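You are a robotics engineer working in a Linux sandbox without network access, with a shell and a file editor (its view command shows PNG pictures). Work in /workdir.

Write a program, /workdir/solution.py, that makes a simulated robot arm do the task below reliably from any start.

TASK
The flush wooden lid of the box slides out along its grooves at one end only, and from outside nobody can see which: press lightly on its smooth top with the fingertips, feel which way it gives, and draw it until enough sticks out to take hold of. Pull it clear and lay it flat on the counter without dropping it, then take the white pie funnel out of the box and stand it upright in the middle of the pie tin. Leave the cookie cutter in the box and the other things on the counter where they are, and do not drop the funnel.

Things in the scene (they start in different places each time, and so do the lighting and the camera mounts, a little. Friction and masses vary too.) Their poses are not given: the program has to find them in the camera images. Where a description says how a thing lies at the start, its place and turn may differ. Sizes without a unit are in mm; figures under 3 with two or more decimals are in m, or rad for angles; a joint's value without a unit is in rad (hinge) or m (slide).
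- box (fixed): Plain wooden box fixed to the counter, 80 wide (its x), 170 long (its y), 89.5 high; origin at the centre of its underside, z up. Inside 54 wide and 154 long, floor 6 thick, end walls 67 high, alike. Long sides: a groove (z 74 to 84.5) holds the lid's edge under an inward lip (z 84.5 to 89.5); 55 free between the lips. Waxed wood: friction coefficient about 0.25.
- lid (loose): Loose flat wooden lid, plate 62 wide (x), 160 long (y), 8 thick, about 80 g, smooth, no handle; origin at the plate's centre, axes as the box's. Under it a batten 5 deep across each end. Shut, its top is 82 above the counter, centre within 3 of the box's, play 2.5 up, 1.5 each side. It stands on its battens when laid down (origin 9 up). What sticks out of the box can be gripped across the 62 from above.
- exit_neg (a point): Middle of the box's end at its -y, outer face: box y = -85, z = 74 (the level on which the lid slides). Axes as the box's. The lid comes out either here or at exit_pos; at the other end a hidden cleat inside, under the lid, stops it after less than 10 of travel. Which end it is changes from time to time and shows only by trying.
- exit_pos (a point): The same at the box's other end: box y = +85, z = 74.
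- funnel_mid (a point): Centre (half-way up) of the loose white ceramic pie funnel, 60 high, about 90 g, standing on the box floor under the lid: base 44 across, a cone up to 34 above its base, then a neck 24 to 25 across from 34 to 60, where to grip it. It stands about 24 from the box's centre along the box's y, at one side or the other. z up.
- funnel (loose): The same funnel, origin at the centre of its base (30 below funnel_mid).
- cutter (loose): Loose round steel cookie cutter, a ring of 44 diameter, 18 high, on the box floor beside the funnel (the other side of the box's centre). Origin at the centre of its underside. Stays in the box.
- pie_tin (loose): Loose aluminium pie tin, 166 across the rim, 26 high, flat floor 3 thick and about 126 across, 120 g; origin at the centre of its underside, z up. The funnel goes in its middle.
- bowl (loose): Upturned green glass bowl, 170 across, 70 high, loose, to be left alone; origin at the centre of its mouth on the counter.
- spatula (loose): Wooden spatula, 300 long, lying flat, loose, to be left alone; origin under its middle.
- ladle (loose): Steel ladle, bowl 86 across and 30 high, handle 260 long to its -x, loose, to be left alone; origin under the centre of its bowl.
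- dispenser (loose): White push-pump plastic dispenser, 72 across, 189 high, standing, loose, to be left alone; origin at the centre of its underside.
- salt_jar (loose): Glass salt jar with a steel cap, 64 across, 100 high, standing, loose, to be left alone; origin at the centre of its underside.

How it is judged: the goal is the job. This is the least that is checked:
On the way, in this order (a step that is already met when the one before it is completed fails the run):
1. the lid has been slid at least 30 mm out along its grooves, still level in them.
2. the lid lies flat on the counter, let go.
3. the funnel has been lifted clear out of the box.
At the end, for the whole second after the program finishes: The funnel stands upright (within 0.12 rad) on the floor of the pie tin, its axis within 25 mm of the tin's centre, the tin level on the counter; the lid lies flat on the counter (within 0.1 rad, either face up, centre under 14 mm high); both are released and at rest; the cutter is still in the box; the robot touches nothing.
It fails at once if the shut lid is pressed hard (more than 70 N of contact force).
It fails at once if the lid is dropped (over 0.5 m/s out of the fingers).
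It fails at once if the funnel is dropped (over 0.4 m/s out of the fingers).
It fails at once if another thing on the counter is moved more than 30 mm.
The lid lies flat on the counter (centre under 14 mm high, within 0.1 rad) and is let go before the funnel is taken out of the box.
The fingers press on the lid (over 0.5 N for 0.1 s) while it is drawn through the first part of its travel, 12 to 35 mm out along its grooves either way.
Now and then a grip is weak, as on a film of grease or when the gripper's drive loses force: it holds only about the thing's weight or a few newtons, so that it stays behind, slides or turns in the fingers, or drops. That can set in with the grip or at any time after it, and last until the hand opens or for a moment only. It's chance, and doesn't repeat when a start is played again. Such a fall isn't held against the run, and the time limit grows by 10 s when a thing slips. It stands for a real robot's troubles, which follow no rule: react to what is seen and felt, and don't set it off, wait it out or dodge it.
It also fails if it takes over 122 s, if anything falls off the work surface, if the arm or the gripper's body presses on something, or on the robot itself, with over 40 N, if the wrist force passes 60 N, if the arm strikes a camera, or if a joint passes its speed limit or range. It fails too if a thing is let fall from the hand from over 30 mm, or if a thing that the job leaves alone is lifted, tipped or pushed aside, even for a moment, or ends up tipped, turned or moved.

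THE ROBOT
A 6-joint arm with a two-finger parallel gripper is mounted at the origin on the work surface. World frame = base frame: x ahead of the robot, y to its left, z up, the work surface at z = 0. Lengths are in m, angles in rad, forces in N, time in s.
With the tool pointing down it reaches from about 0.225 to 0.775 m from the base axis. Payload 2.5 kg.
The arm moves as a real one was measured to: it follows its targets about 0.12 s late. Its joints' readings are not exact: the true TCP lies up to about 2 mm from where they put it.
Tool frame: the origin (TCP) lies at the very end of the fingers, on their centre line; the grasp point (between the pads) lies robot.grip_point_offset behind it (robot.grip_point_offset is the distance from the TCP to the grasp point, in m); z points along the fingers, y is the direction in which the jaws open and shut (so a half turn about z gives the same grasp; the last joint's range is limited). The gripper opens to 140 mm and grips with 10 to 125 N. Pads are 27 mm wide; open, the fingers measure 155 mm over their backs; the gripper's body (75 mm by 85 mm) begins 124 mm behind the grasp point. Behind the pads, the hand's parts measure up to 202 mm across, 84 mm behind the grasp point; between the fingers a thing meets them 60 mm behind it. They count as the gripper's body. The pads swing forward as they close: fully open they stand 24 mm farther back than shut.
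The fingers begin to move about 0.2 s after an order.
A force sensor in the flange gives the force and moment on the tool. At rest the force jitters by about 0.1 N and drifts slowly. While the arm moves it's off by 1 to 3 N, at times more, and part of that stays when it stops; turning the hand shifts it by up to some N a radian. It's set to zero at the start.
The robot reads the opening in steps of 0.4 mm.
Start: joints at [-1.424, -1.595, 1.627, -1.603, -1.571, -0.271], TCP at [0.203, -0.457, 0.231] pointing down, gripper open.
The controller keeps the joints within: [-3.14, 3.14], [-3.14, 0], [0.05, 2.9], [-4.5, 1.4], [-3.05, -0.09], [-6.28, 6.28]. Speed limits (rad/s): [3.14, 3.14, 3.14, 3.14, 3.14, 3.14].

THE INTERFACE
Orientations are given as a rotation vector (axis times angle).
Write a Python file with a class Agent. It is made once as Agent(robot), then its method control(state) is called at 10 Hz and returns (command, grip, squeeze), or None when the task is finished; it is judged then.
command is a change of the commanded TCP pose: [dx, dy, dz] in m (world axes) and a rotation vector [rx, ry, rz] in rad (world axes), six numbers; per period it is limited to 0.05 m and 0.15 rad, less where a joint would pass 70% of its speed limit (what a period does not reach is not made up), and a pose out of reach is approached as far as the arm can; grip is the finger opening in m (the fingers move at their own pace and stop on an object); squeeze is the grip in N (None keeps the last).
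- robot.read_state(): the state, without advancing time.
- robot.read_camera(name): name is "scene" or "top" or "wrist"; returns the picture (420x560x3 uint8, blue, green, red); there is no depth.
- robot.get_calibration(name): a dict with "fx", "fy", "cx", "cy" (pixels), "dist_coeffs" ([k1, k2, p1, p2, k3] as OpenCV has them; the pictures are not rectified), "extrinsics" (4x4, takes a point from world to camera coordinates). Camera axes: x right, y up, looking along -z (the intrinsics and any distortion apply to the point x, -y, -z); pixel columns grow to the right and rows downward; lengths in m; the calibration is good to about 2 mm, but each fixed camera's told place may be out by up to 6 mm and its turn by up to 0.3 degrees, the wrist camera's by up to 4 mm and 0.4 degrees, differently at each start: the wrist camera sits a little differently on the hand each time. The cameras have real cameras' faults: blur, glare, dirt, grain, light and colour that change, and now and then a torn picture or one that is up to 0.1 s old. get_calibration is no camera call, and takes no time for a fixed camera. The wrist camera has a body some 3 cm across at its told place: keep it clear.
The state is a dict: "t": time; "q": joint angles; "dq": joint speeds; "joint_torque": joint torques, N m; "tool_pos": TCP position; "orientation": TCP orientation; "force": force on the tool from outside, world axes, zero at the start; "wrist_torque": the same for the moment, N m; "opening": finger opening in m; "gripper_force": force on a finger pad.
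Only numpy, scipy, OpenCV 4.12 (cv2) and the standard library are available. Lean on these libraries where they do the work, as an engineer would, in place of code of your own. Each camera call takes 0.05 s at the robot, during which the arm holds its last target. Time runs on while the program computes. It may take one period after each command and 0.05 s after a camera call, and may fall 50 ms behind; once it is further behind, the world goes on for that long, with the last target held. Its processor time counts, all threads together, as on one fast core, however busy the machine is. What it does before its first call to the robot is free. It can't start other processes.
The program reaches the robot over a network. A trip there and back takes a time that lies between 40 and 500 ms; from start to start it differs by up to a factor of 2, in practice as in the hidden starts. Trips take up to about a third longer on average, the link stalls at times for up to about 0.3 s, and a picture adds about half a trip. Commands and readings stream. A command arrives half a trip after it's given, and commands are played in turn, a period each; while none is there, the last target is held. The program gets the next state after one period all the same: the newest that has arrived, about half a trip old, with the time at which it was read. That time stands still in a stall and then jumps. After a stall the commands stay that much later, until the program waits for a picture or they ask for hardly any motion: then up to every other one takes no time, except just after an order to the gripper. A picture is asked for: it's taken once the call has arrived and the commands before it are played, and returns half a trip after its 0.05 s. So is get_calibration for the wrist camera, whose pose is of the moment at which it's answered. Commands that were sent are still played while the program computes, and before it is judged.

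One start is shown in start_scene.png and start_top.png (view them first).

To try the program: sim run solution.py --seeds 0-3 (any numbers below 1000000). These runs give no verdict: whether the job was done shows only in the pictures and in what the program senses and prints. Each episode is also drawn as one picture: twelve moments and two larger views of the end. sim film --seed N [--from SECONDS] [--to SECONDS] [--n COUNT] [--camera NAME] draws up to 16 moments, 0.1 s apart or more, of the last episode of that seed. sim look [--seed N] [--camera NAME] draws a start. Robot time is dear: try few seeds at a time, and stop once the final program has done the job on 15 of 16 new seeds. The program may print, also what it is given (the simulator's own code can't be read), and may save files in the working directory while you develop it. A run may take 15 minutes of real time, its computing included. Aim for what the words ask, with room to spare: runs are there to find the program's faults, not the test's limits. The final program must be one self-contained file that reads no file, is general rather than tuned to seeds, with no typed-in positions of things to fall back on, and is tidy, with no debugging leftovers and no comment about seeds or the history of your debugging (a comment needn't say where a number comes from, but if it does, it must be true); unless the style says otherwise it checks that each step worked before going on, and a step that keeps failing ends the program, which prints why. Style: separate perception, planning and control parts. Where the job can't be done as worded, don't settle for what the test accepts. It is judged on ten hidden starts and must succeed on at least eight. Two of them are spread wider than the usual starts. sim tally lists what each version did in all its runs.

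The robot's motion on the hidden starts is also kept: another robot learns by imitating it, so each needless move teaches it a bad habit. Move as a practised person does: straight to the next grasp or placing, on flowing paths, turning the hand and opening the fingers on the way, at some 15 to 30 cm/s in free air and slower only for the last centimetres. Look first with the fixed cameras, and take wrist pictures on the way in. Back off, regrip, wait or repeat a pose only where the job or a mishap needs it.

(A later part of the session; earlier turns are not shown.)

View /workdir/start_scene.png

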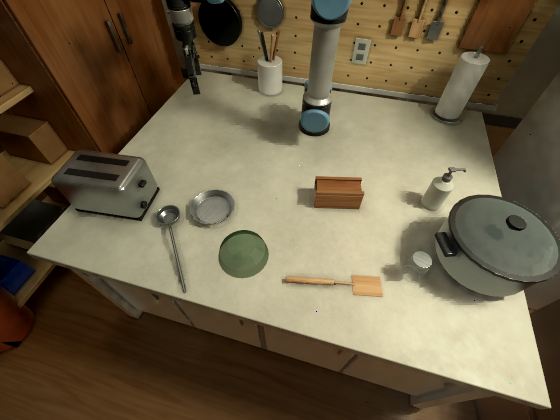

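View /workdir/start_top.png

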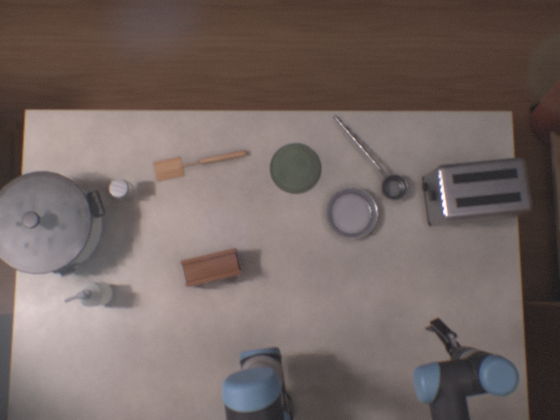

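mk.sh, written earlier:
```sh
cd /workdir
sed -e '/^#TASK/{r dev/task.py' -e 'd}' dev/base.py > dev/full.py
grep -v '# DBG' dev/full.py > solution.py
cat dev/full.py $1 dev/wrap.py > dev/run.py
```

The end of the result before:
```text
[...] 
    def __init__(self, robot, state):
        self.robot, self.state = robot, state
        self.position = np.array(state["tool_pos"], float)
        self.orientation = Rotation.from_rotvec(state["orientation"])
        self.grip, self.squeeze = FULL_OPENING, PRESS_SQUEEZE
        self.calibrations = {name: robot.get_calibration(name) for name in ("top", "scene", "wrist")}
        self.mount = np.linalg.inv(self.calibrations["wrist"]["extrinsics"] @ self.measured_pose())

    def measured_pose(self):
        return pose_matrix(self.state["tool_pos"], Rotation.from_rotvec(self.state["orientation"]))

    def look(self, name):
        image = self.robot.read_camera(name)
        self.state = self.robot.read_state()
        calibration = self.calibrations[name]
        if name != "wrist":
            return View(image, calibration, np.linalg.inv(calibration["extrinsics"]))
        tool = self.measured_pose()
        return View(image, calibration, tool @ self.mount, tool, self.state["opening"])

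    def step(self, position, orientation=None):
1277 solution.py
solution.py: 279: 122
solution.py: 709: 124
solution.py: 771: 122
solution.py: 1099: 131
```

```bash
cd /workdir && cat dev/mk.sh && wc -l dev/base.py dev/task.py && sed -n 1,520p dev/base.py
```

```bash
cd /workdir && sed -n 520,1000p dev/base.py
```

```bash
cd /workdir && cat dev/task.py
```

```text
cd /workdir
sed -e '/^#TASK/{r dev/task.py' -e 'd}' dev/base.py > dev/full.py
grep -v '# DBG' dev/full.py > solution.py
cat dev/full.py $1 dev/wrap.py > dev/run.py
  928 dev/base.py
  365 dev/task.py
 1293 total
"""Slide the lid off the box, lay it on the counter, and stand the pie funnel in the pie tin.

Perception turns pictures into poses, planning turns poses into paths and places, and control
streams the paths to the arm and checks every step.  Units are m, rad, N and s.
"""
from dataclasses import dataclass

import cv2
import numpy as np
from scipy import ndimage
from scipy.optimize import least_squares
from scipy.spatial.transform import Rotation

cv2.setNumThreads(1)

UP = np.array([0.0, 0.0, 1.0])
PERIOD = 0.1

BOX_W, BOX_L, BOX_H, BOX_FLOOR = 0.080, 0.170, 0.0895, 0.006
LID_W, LID_L, LID_T = 0.062, 0.160, 0.008
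GROOVE_SPAN, GROOVE_H = 0.065, 0.0105    # between the backs of the two grooves; their height
LID_TOP = 0.082                  # top of the lid in its grooves
LID_TOP_LAID = 0.013             # top of the lid standing on the counter
FUNNEL_H, FUNNEL_CONE_H, FUNNEL_BASE_R, FUNNEL_NECK_R = 0.060, 0.034, 0.022, 0.012
TIN_R, TIN_H, TIN_FLOOR_R, TIN_FLOOR = 0.083, 0.026, 0.063, 0.003
JAR_R, JAR_CAP_R, JAR_H = 0.032, 0.029, 0.100
PAD_W, FULL_OPENING, PAD_SWING = 0.027, 0.140, 0.024
TIP_W = 0.0254                   # width of a fingertip as the wrist camera sees it
OPENING_SHORTFALL = 0.0016       # the opening reads this much less than the width of a gripped thing


class TaskFailed(Exception):
    """A step kept failing; the message says which."""


@dataclass
class Frame:
    """A place and a turn on the counter."""
    x: float
    y: float
    yaw: float

    @property
    def axes(self):
        return Rotation.from_rotvec(self.yaw * UP).as_matrix()

    def to_world(self, local):
        return np.asarray(local, float) @ self.axes.T + [self.x, self.y, 0.0]

    def to_local(self, world):
        return (np.asarray(world, float) - [self.x, self.y, 0.0]) @ self.axes


def distance_to_rectangle(points, frame, width, length):
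    local = frame.to_local(points)
    return np.maximum(abs(local[..., 0]) - width / 2, abs(local[..., 1]) - length / 2)


def distance_to_box(points, box):
    return distance_to_rectangle(points, box, BOX_W, BOX_L)


def pose_matrix(position, rotation):
    matrix = np.eye(4)
    matrix[:3, :3], matrix[:3, 3] = rotation.as_matrix(), position
    return matrix


def pad_setback(opening):
    """How far the fingertips stand behind the TCP at this opening."""
    return PAD_SWING * (opening / FULL_OPENING) ** 2.4


# ------------------------------------------------------------------------------------------------
# Perception
# ------------------------------------------------------------------------------------------------

class View:
    """A picture with the calibration and the pose (camera to world) of its camera.

    A wrist picture also has the pose and the opening of the hand.
    """

    def __init__(self, image, calibration, pose, tool=None, opening=None):
        self.image, self.calibration, self.pose = image, calibration, pose
        self.tool, self.opening = tool, opening
        self.smooth = cv2.GaussianBlur(image.astype(np.float32), (0, 0), 0.8)
        blue, green, red = cv2.split(np.log(self.smooth + 8.0))
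        self.light = (blue + green + red) / 3
        self.redness, self.greenness = red - green, green - (red + blue) / 2

    def warmth(self):
        """Red less blue, balanced so that the counter is 0 in light and shade alike."""
        blue, _, red = cv2.split(self.smooth)
        return red - blue * np.median((red + 1) / (blue + 1))

    def project(self, points):
        c = self.calibration
        seen = (np.asarray(points, float) - self.pose[:3, 3]) @ self.pose[:3, :3] * [1, -1, -1]
        xy = seen[..., :2] / np.maximum(seen[..., 2:], 1e-3)
        r2 = np.minimum((xy ** 2).sum(-1, keepdims=True), 2.0)
        k1, k2, _, _, k3 = c["dist_coeffs"]
        return xy * (1 + r2 * (k1 + r2 * (k2 + r2 * k3))) * [c["fx"], c["fy"]] + [c["cx"], c["cy"]]

    def sees(self, points):
        """Which points a wrist picture shows: those in its frame, ahead of or between the fingers."""
        pixels = self.project(points)
        framed = np.all((pixels > 2) & (pixels < np.subtract(self.light.shape[::-1], 3)), axis=-1)
        eye = (self.pose[:3, 3] - self.tool[:3, 3]) @ self.tool[:3, :3]
        rays = (points - self.pose[:3, 3]) @ self.tool[:3, :3]
        at_tips = eye + rays * (-pad_setback(self.opening) - eye[2]) / rays[..., 2:]
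        x, y = at_tips[..., 0], at_tips[..., 1]
        between = (abs(y) < self.opening / 2 - 0.003 + 0.7 * np.minimum(x + PAD_W / 2, 0)) & (x > -0.07)
        return framed & ((x > PAD_W / 2 + 0.003) | between)

    def sample(self, channel, points):
        """Values of a channel at a two-dimensional array of world points."""
        pixels = self.project(points).astype(np.float32)
        return cv2.remap(channel, pixels, None, cv2.INTER_LINEAR, borderMode=cv2.BORDER_REPLICATE)


class Grid:
    """A regular raster on the counter, in the axes of a frame."""

    def __init__(self, x_range, y_range, cell, frame=Frame(0.0, 0.0, 0.0)):
        self.cell, self.frame = cell, frame
        self.x, self.y = np.meshgrid(np.arange(*x_range, cell), np.arange(*y_range, cell), indexing="ij")

    def points(self, height):
        return self.frame.to_world(np.dstack([self.x, self.y, np.full_like(self.x, height)]))

    def peak(self, score):
        best = score.argmax()
        return self.frame.to_world([self.x.flat[best], self.y.flat[best], 0.0]), float(score.flat[best])


def kernel_coordinates(radius, cell):
    steps = np.arange(-int(radius / cell), int(radius / cell) + 1) * cell
    return np.meshgrid(steps, steps, indexing="ij")


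def correlate(raster, kernel):
    return cv2.filter2D(raster.astype(np.float32), -1, kernel.astype(np.float32))


def work_area(cell):
    """A raster of the counter in front of the robot, and the cells that the arm can work at."""
    grid = Grid((0.10, 0.90), (-0.70, 0.70), cell)
    reach = np.hypot(grid.x, grid.y)
    return grid, (reach > 0.24) & (reach < 0.82) & (grid.x > 0.15) & (grid.x < 0.80)


def wood_raster(view, grid, height):
    """How much each cell at this height looks like the red wood of box and lid, 0 to 1."""
    red = view.sample(view.redness, grid.points(height))
    counter = np.median(view.sample(view.redness, grid.points(0.0)))
    return np.clip((red - counter - 0.04) / 0.2, 0.0, 1.0)


def match_rectangle(raster, grid, width, length, turns, allowed=True):
    """Frame and contrast (up to 1) of the rectangle that stands out best in a raster."""
    x, y = kernel_coordinates(np.hypot(width, length) / 2 + 0.02, grid.cell)
    best = (None, -np.inf)
    for turn in turns:
        outside = np.maximum(abs(x * np.cos(turn) + y * np.sin(turn)) - width / 2,
                             abs(y * np.cos(turn) - x * np.sin(turn)) - length / 2)
        body = np.clip(0.5 - outside / grid.cell, 0, 1)
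        margin = np.clip(0.5 - (outside - 0.012) / grid.cell, 0, 1) - body
        place, score = grid.peak(correlate(raster, body / body.sum() - margin / margin.sum()) * allowed)
        if score > best[1]:
            best = (Frame(place[0], place[1], grid.frame.yaw + turn), score)
    return best


def match_box_near(view, guess):
    grid = Grid((-0.10, 0.10), (-0.15, 0.15), 0.002, guess)
    return match_rectangle(wood_raster(view, grid, BOX_H), grid, BOX_W, BOX_L, np.linspace(-0.12, 0.12, 13))


def find_box(top):
    grid, inside = work_area(0.006)
    guess, _ = match_rectangle(wood_raster(top, grid, BOX_H), grid, BOX_W, BOX_L,
                               np.arange(-np.pi / 2, np.pi / 2, np.pi / 24), inside)
    return match_box_near(top, guess)


def edge_directions(view, grid, height, faint):
    """Edges as complex numbers: twice the gradient's angle, and a size that is near 1 if clear."""
    light = view.sample(view.light, grid.points(height))
    gradient = (cv2.Sobel(light, -1, 0, 1) + 1j * cv2.Sobel(light, -1, 1, 0)) / 8
    faint = max(faint, 2 * np.median(abs(gradient)))
    return gradient ** 2 / (abs(gradient) ** 2 + faint ** 2)


def outline_evidence(edges, kernel):
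    """For each cell, how well the edges follow an outline whose normals are coded the same way."""
    kernel = kernel / abs(kernel).sum()
    return correlate(edges.real, kernel.real) + correlate(edges.imag, kernel.imag)


def ring_evidence(view, grid, radius, height):
    x, y = kernel_coordinates(radius + 3 * grid.cell, grid.cell)
    ring = np.exp(-0.5 * ((np.hypot(x, y) - radius) / grid.cell) ** 2 + 2j * np.arctan2(y, x))
    return outline_evidence(edge_directions(view, grid, height, 4.0 * grid.cell), ring)


def find_tin(top, scene):
    """Centre of the pie tin: a rim and a floor circle, seen by both cameras, and not green."""
    grid, inside = work_area(0.003)
    from_top, from_side = ((ring_evidence(view, grid, TIN_FLOOR_R, TIN_FLOOR)
                            + ring_evidence(view, grid, TIN_R - 0.002, TIN_H)) / 2 for view in (top, scene))
    green = cv2.blur(top.sample(top.greenness - top.redness / 2, grid.points(TIN_H)), (25, 25))
    green = np.clip(green - np.median(green[inside]), 0, None)
    rough, evidence = grid.peak((from_top + ndimage.maximum_filter(from_side, 15) - 3 * green) / 2 * inside)
    grid = Grid((-0.12, 0.12), (-0.12, 0.12), 0.002, Frame(rough[0], rough[1], 0.0))
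    rim = ring_evidence(top, grid, TIN_R - 0.004, TIN_H)
    return grid.peak(rim * (np.hypot(grid.x, grid.y) < 0.02))[0], evidence


def edge_offsets(view, channel, centres, along, normals, search):
    """Where the channel falls most steeply along each normal: offsets from the centres, and slopes.

    `along` is half of the stretch of edge that each measurement averages over.
    """
    step = 0.00025
    offsets = np.arange(-search, search + step / 2, step)
    profiles = np.mean([view.sample(channel, (centres + k * along)[:, None] + offsets[:, None] * normals[:, None])
                        for k in np.linspace(-1, 1, 7)], axis=0)
    fall = -ndimage.gaussian_filter1d(profiles, 2.0, axis=1, order=1, mode="nearest") / step
    return offsets[fall.argmax(1)], fall.max(1)


def fit_outline(points, normals, offsets, limits):
    """Shift (x, y), turn and growth about the origin that explain an outline's offsets in a plane.

    Also returns which of the offsets agree with the fit.
    """
    jacobian = np.c_[normals[:, :2], np.cross(points, normals)[:, 2], (points * normals)[:, :2].sum(1)]
    fit, limits = np.zeros(4), np.array(limits)
    for loss in ("soft_l1", "cauchy"):
        fit = least_squares(lambda p: (jacobian @ p - offsets) / 0.0004, fit, bounds=(-limits, limits),
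                            loss=loss, x_scale=limits).x
    return fit, abs(jacobian @ fit - offsets) < 0.0015


def calibrate_mount(view):
    """The wrist camera's pose on the hand, corrected by where it sees the open fingertips."""
    tool, opening = view.tool, view.opening
    mount = np.linalg.inv(tool) @ view.pose
    tip, gap = -pad_setback(opening), opening + OPENING_SHORTFALL
    rows = []
    for side in (-1, 1):
        rows += [([x, side * gap / 2, tip], [0.002, 0, 0], [0, -side, 0]) for x in (-0.006, -0.002, 0.002, 0.005)]
        rows += [([TIP_W / 2, side * (gap / 2 + y), tip], [0, 0.001, 0], [1, 0, 0]) for y in (0.002, 0.0035, 0.005)]
    points, along, normals = (np.array(column, float) for column in zip(*rows))
    axes, dark = tool[:3, :3].T, -np.sqrt(view.smooth[..., 1])
    shift = np.zeros(3)
    for search in (0.007, 0.003):
        offsets, _ = edge_offsets(view, dark, (points + shift) @ axes + tool[:3, 3], along @ axes,
                                  normals @ axes, search)
        offsets += normals @ shift
        shift[:2] = np.median(offsets[normals[:, 0] > 0]), np.mean(
            [side * np.median(offsets[normals[:, 1] == side]) for side in (-1, 1)])
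    (dx, dy, turn, growth), agree = fit_outline(points - mount[:3, 3], normals, offsets,
                                                [0.008, 0.008, 0.012, 0.03])
    if agree.mean() < 0.75:
        return None
    corrected = mount.copy()
    corrected[:3, :3] = Rotation.from_rotvec(-turn * UP).as_matrix() @ mount[:3, :3]
    corrected[:3, 3] += [-dx, -dy, growth * (tip - mount[2, 3])]
    return corrected


def refine_box(view, box):
    """The box's frame from the outline of its two lips in a wrist picture, or None."""
    rows = []
    for side in (-1, 1):
        rows += [([side * BOX_W / 2, y, BOX_H], [0, 0.005, 0], [side, 0, 0]) for y in np.linspace(-0.066, 0.066, 12)]
        rows += [([x, side * BOX_L / 2, BOX_H], [0.0015, 0, 0], [0, side, 0]) for x in (-0.0355, -0.0325, 0.0325, 0.0355)]
    points, along, normals = (np.array(column, float) for column in zip(*rows))
    box, contrast = match_box_near(view, box)
    for search in (0.007, 0.003):
        offsets, _ = edge_offsets(view, view.warmth(), box.to_world(points), along @ box.axes.T,
                                  normals @ box.axes.T, search)
        (dx, dy, turn, _), agree = fit_outline(points, normals, offsets, [0.01, 0.01, 0.06, 0.025])
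        box = Frame(*box.to_world([dx, dy, 0])[:2], box.yaw + turn)
    shares = [agree[normals[:, 0] == side].mean() for side in (-1, 1)] + [agree[normals[:, 0] == 0].mean()]
    return box if contrast > 0.4 and min(shares) >= 0.5 else None


def find_jar(top, side, box, direction, tin):
    """Centre of the salt jar if its cap is seen near the lid's way out of this end, else None."""
    grid = Grid((-0.16, 0.16), tuple(sorted((direction * 0.14, direction * 0.38))), 0.002, box)
    from_top, from_side = (ring_evidence(view, grid, JAR_CAP_R, JAR_H) for view in (top, side))
    r = np.hypot(*kernel_coordinates(0.045, grid.cell))
    cap, around = r < 0.022, (r > 0.035) & (r < 0.045)
    shade = correlate(top.sample(top.light, grid.points(JAR_H)), around / around.sum() - cap / cap.sum())
    evidence = 0.6 * from_top + 0.4 * ndimage.maximum_filter(from_side, 15) - 2.0 * shade.clip(0)
    evidence *= np.linalg.norm(grid.points(0.0) - tin, axis=-1) > TIN_R + JAR_R / 2
    centre, evidence = grid.peak(evidence * (abs(grid.x) < 0.11) * (abs(abs(grid.y) - 0.26) < 0.07))
    print("jar", box.to_local(centre), round(evidence, 2))  # DBG
    return centre if evidence > 0.5 else None


def box_silhouette(view, box, margin):
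    """A mask of the pixels that the box covers."""
    corners = box.to_world([[x * (BOX_W / 2 + margin), y * (BOX_L / 2 + margin), z]
                            for x in (-1, 1) for y in (-1, 1) for z in (0.0, BOX_H)])
    hull = cv2.convexHull(view.project(corners).round().astype(np.int32))
    return cv2.fillConvexPoly(np.zeros(view.light.shape, np.float32), hull, 1.0)


def clutter_raster(views, box, grid):
    """0 on bare counter, rising to 1 at the outlines of things other than the box."""
    area, inside = work_area(0.02)
    clutter = np.zeros(grid.x.shape)
    for view in views:
        edges = np.sqrt(sum(ndimage.gaussian_gradient_magnitude(channel, 1.0) ** 2
                            for channel in (view.light, 2 * view.redness, 2 * view.greenness)))
        floor = max(0.015, 2.5 * np.median(view.sample(edges, area.points(0.0))[inside]))
        edges *= 1 - box_silhouette(view, box, 0.02)
        clutter = np.maximum(clutter, np.clip(view.sample(edges, grid.points(0.0)) / floor - 1, 0, 1))
    return clutter


def measure_protrusion(view, box, direction, height=LID_TOP, pitch=0.0):
    """How far the lid reaches beyond this end of the box, or None if its end is not in sight.

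    `height` is that of its top under the hand, `pitch` its slope along the box's y.
    """
    hand = box.to_local(view.tool[:3, 3])[1]
    ys = hand + direction * np.arange(-0.03, 0.085, 0.0005)
    strip = box.to_world([[[x, y, height + (y - hand) * np.tan(pitch)] for y in ys]
                          for x in np.linspace(-0.012, 0.012, 13)])
    counter = np.median(view.redness[:view.redness.shape[0] // 2])
    red = np.clip(np.median(view.sample(view.redness, strip), axis=0) - counter, 0.0, 0.3)
    fall = -ndimage.gaussian_filter1d(red, 4.0, order=1, mode="nearest")
    wood_before = ndimage.uniform_filter1d(red, 31, origin=15, mode="nearest")
    end = (fall * wood_before).argmax()
    return direction * ys[end] - BOX_L / 2 if fall[end] > 0.004 else None


@dataclass
class Plate:
    """The lid's top face in space: its centre, its turn, and how steeply its y axis climbs."""
    frame: Frame
    height: float
    pitch: float
    protrusion: float | None = None    # if it is in its grooves

    def to_world(self, local):
        tilted = np.asarray(local, float) @ Rotation.from_rotvec([self.pitch, 0, 0]).as_matrix().T
        return self.frame.to_world(tilted + self.height * UP)


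def lid_in_grooves(box, direction, protrusion):
    """The lid sticking out this far.  Past its middle it sags until its rear end meets the lips."""
    left, sag = max(LID_L - protrusion, 0.008), 0.0
    if protrusion > LID_L / 2:
        sag = np.arcsin(GROOVE_H / np.hypot(left, LID_T)) - np.arctan2(LID_T, left)
    out = protrusion - LID_L / 2
    centre = box.to_world([0, direction * (BOX_L / 2 + out * np.cos(sag)), 0])
    return Plate(Frame(centre[0], centre[1], box.yaw), LID_TOP - out * np.sin(sag), -direction * sag, protrusion)


def find_lid_in_grooves(view, box, direction):
    """The lid, if its front end and both sides show where they would with it in the grooves."""
    wood = view.warmth()
    outlines = [([[x, direction * LID_L / 2, 0] for x in np.linspace(-0.025, 0.025, 8)], [0, direction, 0])]
    outlines += [([[side * LID_W / 2, direction * y, 0] for y in np.linspace(0.045, 0.075, 8)], [side, 0, 0])
                 for side in (-1, 1)]
    points, normals = np.array([p for p, _ in outlines]), np.array([[n] for _, n in outlines])
    best = (None, 0.0)
    for protrusion in np.arange(0.04, LID_L - 0.006, 0.001):
        lid = lid_in_grooves(box, direction, protrusion)
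        inside, outside = (np.median(view.sample(wood, lid.to_world(points + k * 0.003 * normals)), axis=1)
                           for k in (-1, 1))
        if view.sees(lid.to_world(points)).mean() > 0.7 and inside.min() > 10:
            contrast = (inside - outside) / inside.max()
            if contrast.min() > 0.35 and contrast.sum() > best[1]:
                best = (lid, contrast.sum())
    print("groove", best[1])  # DBG
    return best[0]


def find_loose_lid(view, box, near):
    """The lid in any pose around this place, from the part of its outline that is clear of the box."""
    hidden = box_silhouette(view, box, 0.003)
    grid = Grid((-0.24, 0.24), (-0.24, 0.24), 0.004, Frame(near[0], near[1], box.yaw))
    matches = []
    for height in (LID_TOP_LAID, 0.04):
        wood = (wood_raster(view, grid, height) - 0.4) * (1 - view.sample(hidden, grid.points(height)))
        frame, contrast = match_rectangle(wood * view.sees(grid.points(height)), grid, LID_W, LID_L,
                                          np.arange(-np.pi / 2, np.pi / 2, np.pi / 36))
        matches.append((contrast, height, frame))
    contrast, height, frame = max(matches, key=lambda match: match[0])
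    if contrast < 0.25:
        return None

    rows = []
    for side in (-1, 1):
        rows += [([side * LID_W / 2, y, 0], [0, 0.004, 0], [side, 0, 0]) for y in np.linspace(-0.07, 0.07, 15)]
        rows += [([x, side * LID_L / 2, 0], [0.004, 0, 0], [0, side, 0]) for x in np.linspace(-0.02, 0.02, 5)]
    points, along, normals = (np.array(column, float) for column in zip(*rows))
    wood = view.warmth()
    wood /= np.median(view.sample(wood, frame.to_world([points * 0.6 + height * UP])))

    def plate_of(p):
        return Plate(Frame(*p[:3]), *p[3:])

    pose = np.array([frame.x, frame.y, frame.yaw, height, 0.0])
    for search, grounding in ((0.014, 0.0), (0.007, 0.0), (0.004, 1000.0)):
        plate = plate_of(pose)
        centres, origin = plate.to_world(points), plate.to_world([0, 0, 0])
        outward = plate.to_world(normals) - origin
        offsets, slopes = edge_offsets(view, wood, centres, plate.to_world(along) - origin, outward, search)
        edge = centres + offsets[:, None] * outward
        usable = (slopes > 80) & (view.sample(hidden, (edge + 0.003 * outward)[None])[0] < 0.1) & view.sees(edge)
        if usable.sum() < 8:
            return None
        pixels = view.project(edge[usable])

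        def misfit(p):
            """Pixels off the outline, the step taken, and the lower end's lift off the counter."""
            a, b = (view.project(plate_of(p).to_world((points + k * along)[usable])) for k in (-1, 1))
            line = (b - a) / np.linalg.norm(b - a, axis=1, keepdims=True)
            return np.r_[line[:, 0] * (pixels - a)[:, 1] - line[:, 1] * (pixels - a)[:, 0],
                         (p - pose) / [0.05, 0.05, 1.0, 0.05, 0.5],
                         3 * [grounding * (p[3] - abs(np.sin(p[4])) * LID_L / 2 - LID_TOP_LAID)]]

        pose = least_squares(misfit, pose, loss="soft_l1", f_scale=0.5, x_scale=[1, 1, 10, 1, 10]).x
    return plate_of(pose)


def find_standing_funnel(view, grid, floor, dark_around=False):
    """The base of a funnel that stands on this level, by its white top ring round a dark hole."""
    top = grid.points(floor + FUNNEL_H)
    blue = view.sample(view.smooth[..., 0], top) / np.percentile(view.smooth[..., 0], 70)
    x, y = kernel_coordinates(0.018, grid.cell)
    r, angle = np.hypot(x, y), np.arctan2(y, x)

    def ring_over(inner, outer):
        """By how much the ring is brighter than this band, in the sector where that is least."""
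        contrasts = []
        for middle in np.arange(8) * np.pi / 4:
            sector = np.cos(angle - middle) > 0.9
            ring, band = sector & (r > 0.008) & (r < 0.011), sector & (r > inner) & (r < outer)
            contrasts.append(correlate(blue, ring / ring.sum() - band / band.sum()))
        return np.min(contrasts, axis=0)

    contrast = ring_over(0.0025, 0.0052)
    if dark_around:
        contrast = (contrast + ring_over(0.014, 0.018)) / 2
    place, contrast = grid.peak(contrast * view.sees(top))
    return place + floor * UP, contrast


def find_lying_funnel(view, grid, floor):
    """Frame of a funnel on its side: origin under its base, x towards its neck; and the evidence.

    Both flanks must show as edges, round a body that is no darker than what lies beside it,
    with one of the dark notches of the base at its wide end.
    """
    level = floor + (FUNNEL_BASE_R + FUNNEL_NECK_R) / 2
    points = grid.points(level)
    edges = edge_directions(view, grid, level, 0.012) * view.sees(points)
    white = view.sample(view.light - view.redness, points)
    white = np.clip(white - np.median(view.light - view.redness), -0.5, 0.15)
    light = view.sample(view.light, points)
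    not_wood = np.clip(2.0 - (view.sample(view.redness, points) - np.median(view.redness)) / 0.1, 0, 1)
    notches = cv2.morphologyEx(light, cv2.MORPH_BLACKHAT, cv2.getStructuringElement(cv2.MORPH_ELLIPSE, (7, 7)))
    notches = np.clip(cv2.blur(notches, (3, 3)) / 0.5, 0, 1) * not_wood
    flank = np.array([0.003 + 1j * (FUNNEL_BASE_R - 0.001), FUNNEL_CONE_H + 1j * FUNNEL_NECK_R,
                      FUNNEL_H - 0.001 + 1j * FUNNEL_NECK_R, FUNNEL_H - 0.001]) - FUNNEL_H / 2
    x, y = kernel_coordinates(0.042, grid.cell)
    best = (None, -np.inf)
    for turn in np.arange(0, 2 * np.pi, np.pi / 24):
        cells, sides = (x + 1j * y) * np.exp(-1j * turn), []
        for corners in (flank, flank.conj()):
            kernel = np.zeros(x.shape, complex)
            for start, end in zip(corners, corners[1:]):
                along = (end - start) / abs(end - start)
                nearest = start + along * np.clip(((cells - start) / along).real, 0, abs(end - start))
                kernel -= np.exp(-0.5 * (abs(cells - nearest) / 0.001) ** 2) * (along * np.exp(1j * turn)) ** 2
            sides.append(outline_evidence(edges, kernel))
        radius = np.interp(cells.real, flank.real[:3], flank.imag[:3])
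        outside = np.maximum(abs(cells.imag) - radius, abs(cells.real) - FUNNEL_H / 2)
        body, beside = (outside < -0.003) & (cells.real > -0.018), (outside > 0.001) & (outside < 0.005)
        brighter = correlate(white, body / body.sum() - 0.7 * beside / beside.sum())
        foot = (cells.real > -0.029) & (cells.real < -0.022) & (abs(cells.imag) < 0.016)
        score = (0.7 * np.minimum(*sides) + 0.3 * np.maximum(*sides) + brighter.clip(max=0.2)
                 + 0.4 * cv2.dilate(notches, foot.astype(np.uint8), borderType=cv2.BORDER_REPLICATE))
        middle, evidence = grid.peak(score * correlate(not_wood, body / body.sum()))
        if evidence > best[1]:
            heading = grid.frame.yaw + turn
            base = Frame(middle[0], middle[1], heading).to_world([-FUNNEL_H / 2 - 0.002, 0, 0])
            best = (Frame(base[0], base[1], heading), evidence)
    return best


@dataclass
class Funnel:
    """The centre of its base on the level it rests on; if it lies, the heading of its neck."""
    base: np.ndarray
    heading: float | None = None


def find_funnel(view, scene, near, reach):
    """The funnel, standing or lying, within reach of this place, or None."""
    grid = Grid((-reach, reach), (-reach, reach), 0.001, Frame(near[0], near[1], 0.0))
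    base, contrast = find_standing_funnel(view, grid, scene.floor_at(near))
    print("standing", base, round(contrast, 2))  # DBG
    if contrast > 0.42:
        return Funnel(find_standing_funnel(view, grid, scene.floor_at(base))[0])
    base, contrast = find_funnel_in_box(view, scene.box)
    if contrast > 0.15:
        return Funnel(base)
    grid = Grid((-reach, reach), (-reach, reach), 0.0015, grid.frame)
    frame, evidence = find_lying_funnel(view, grid, scene.floor_at(near))
    print("lying", frame, round(evidence, 2))  # DBG
```

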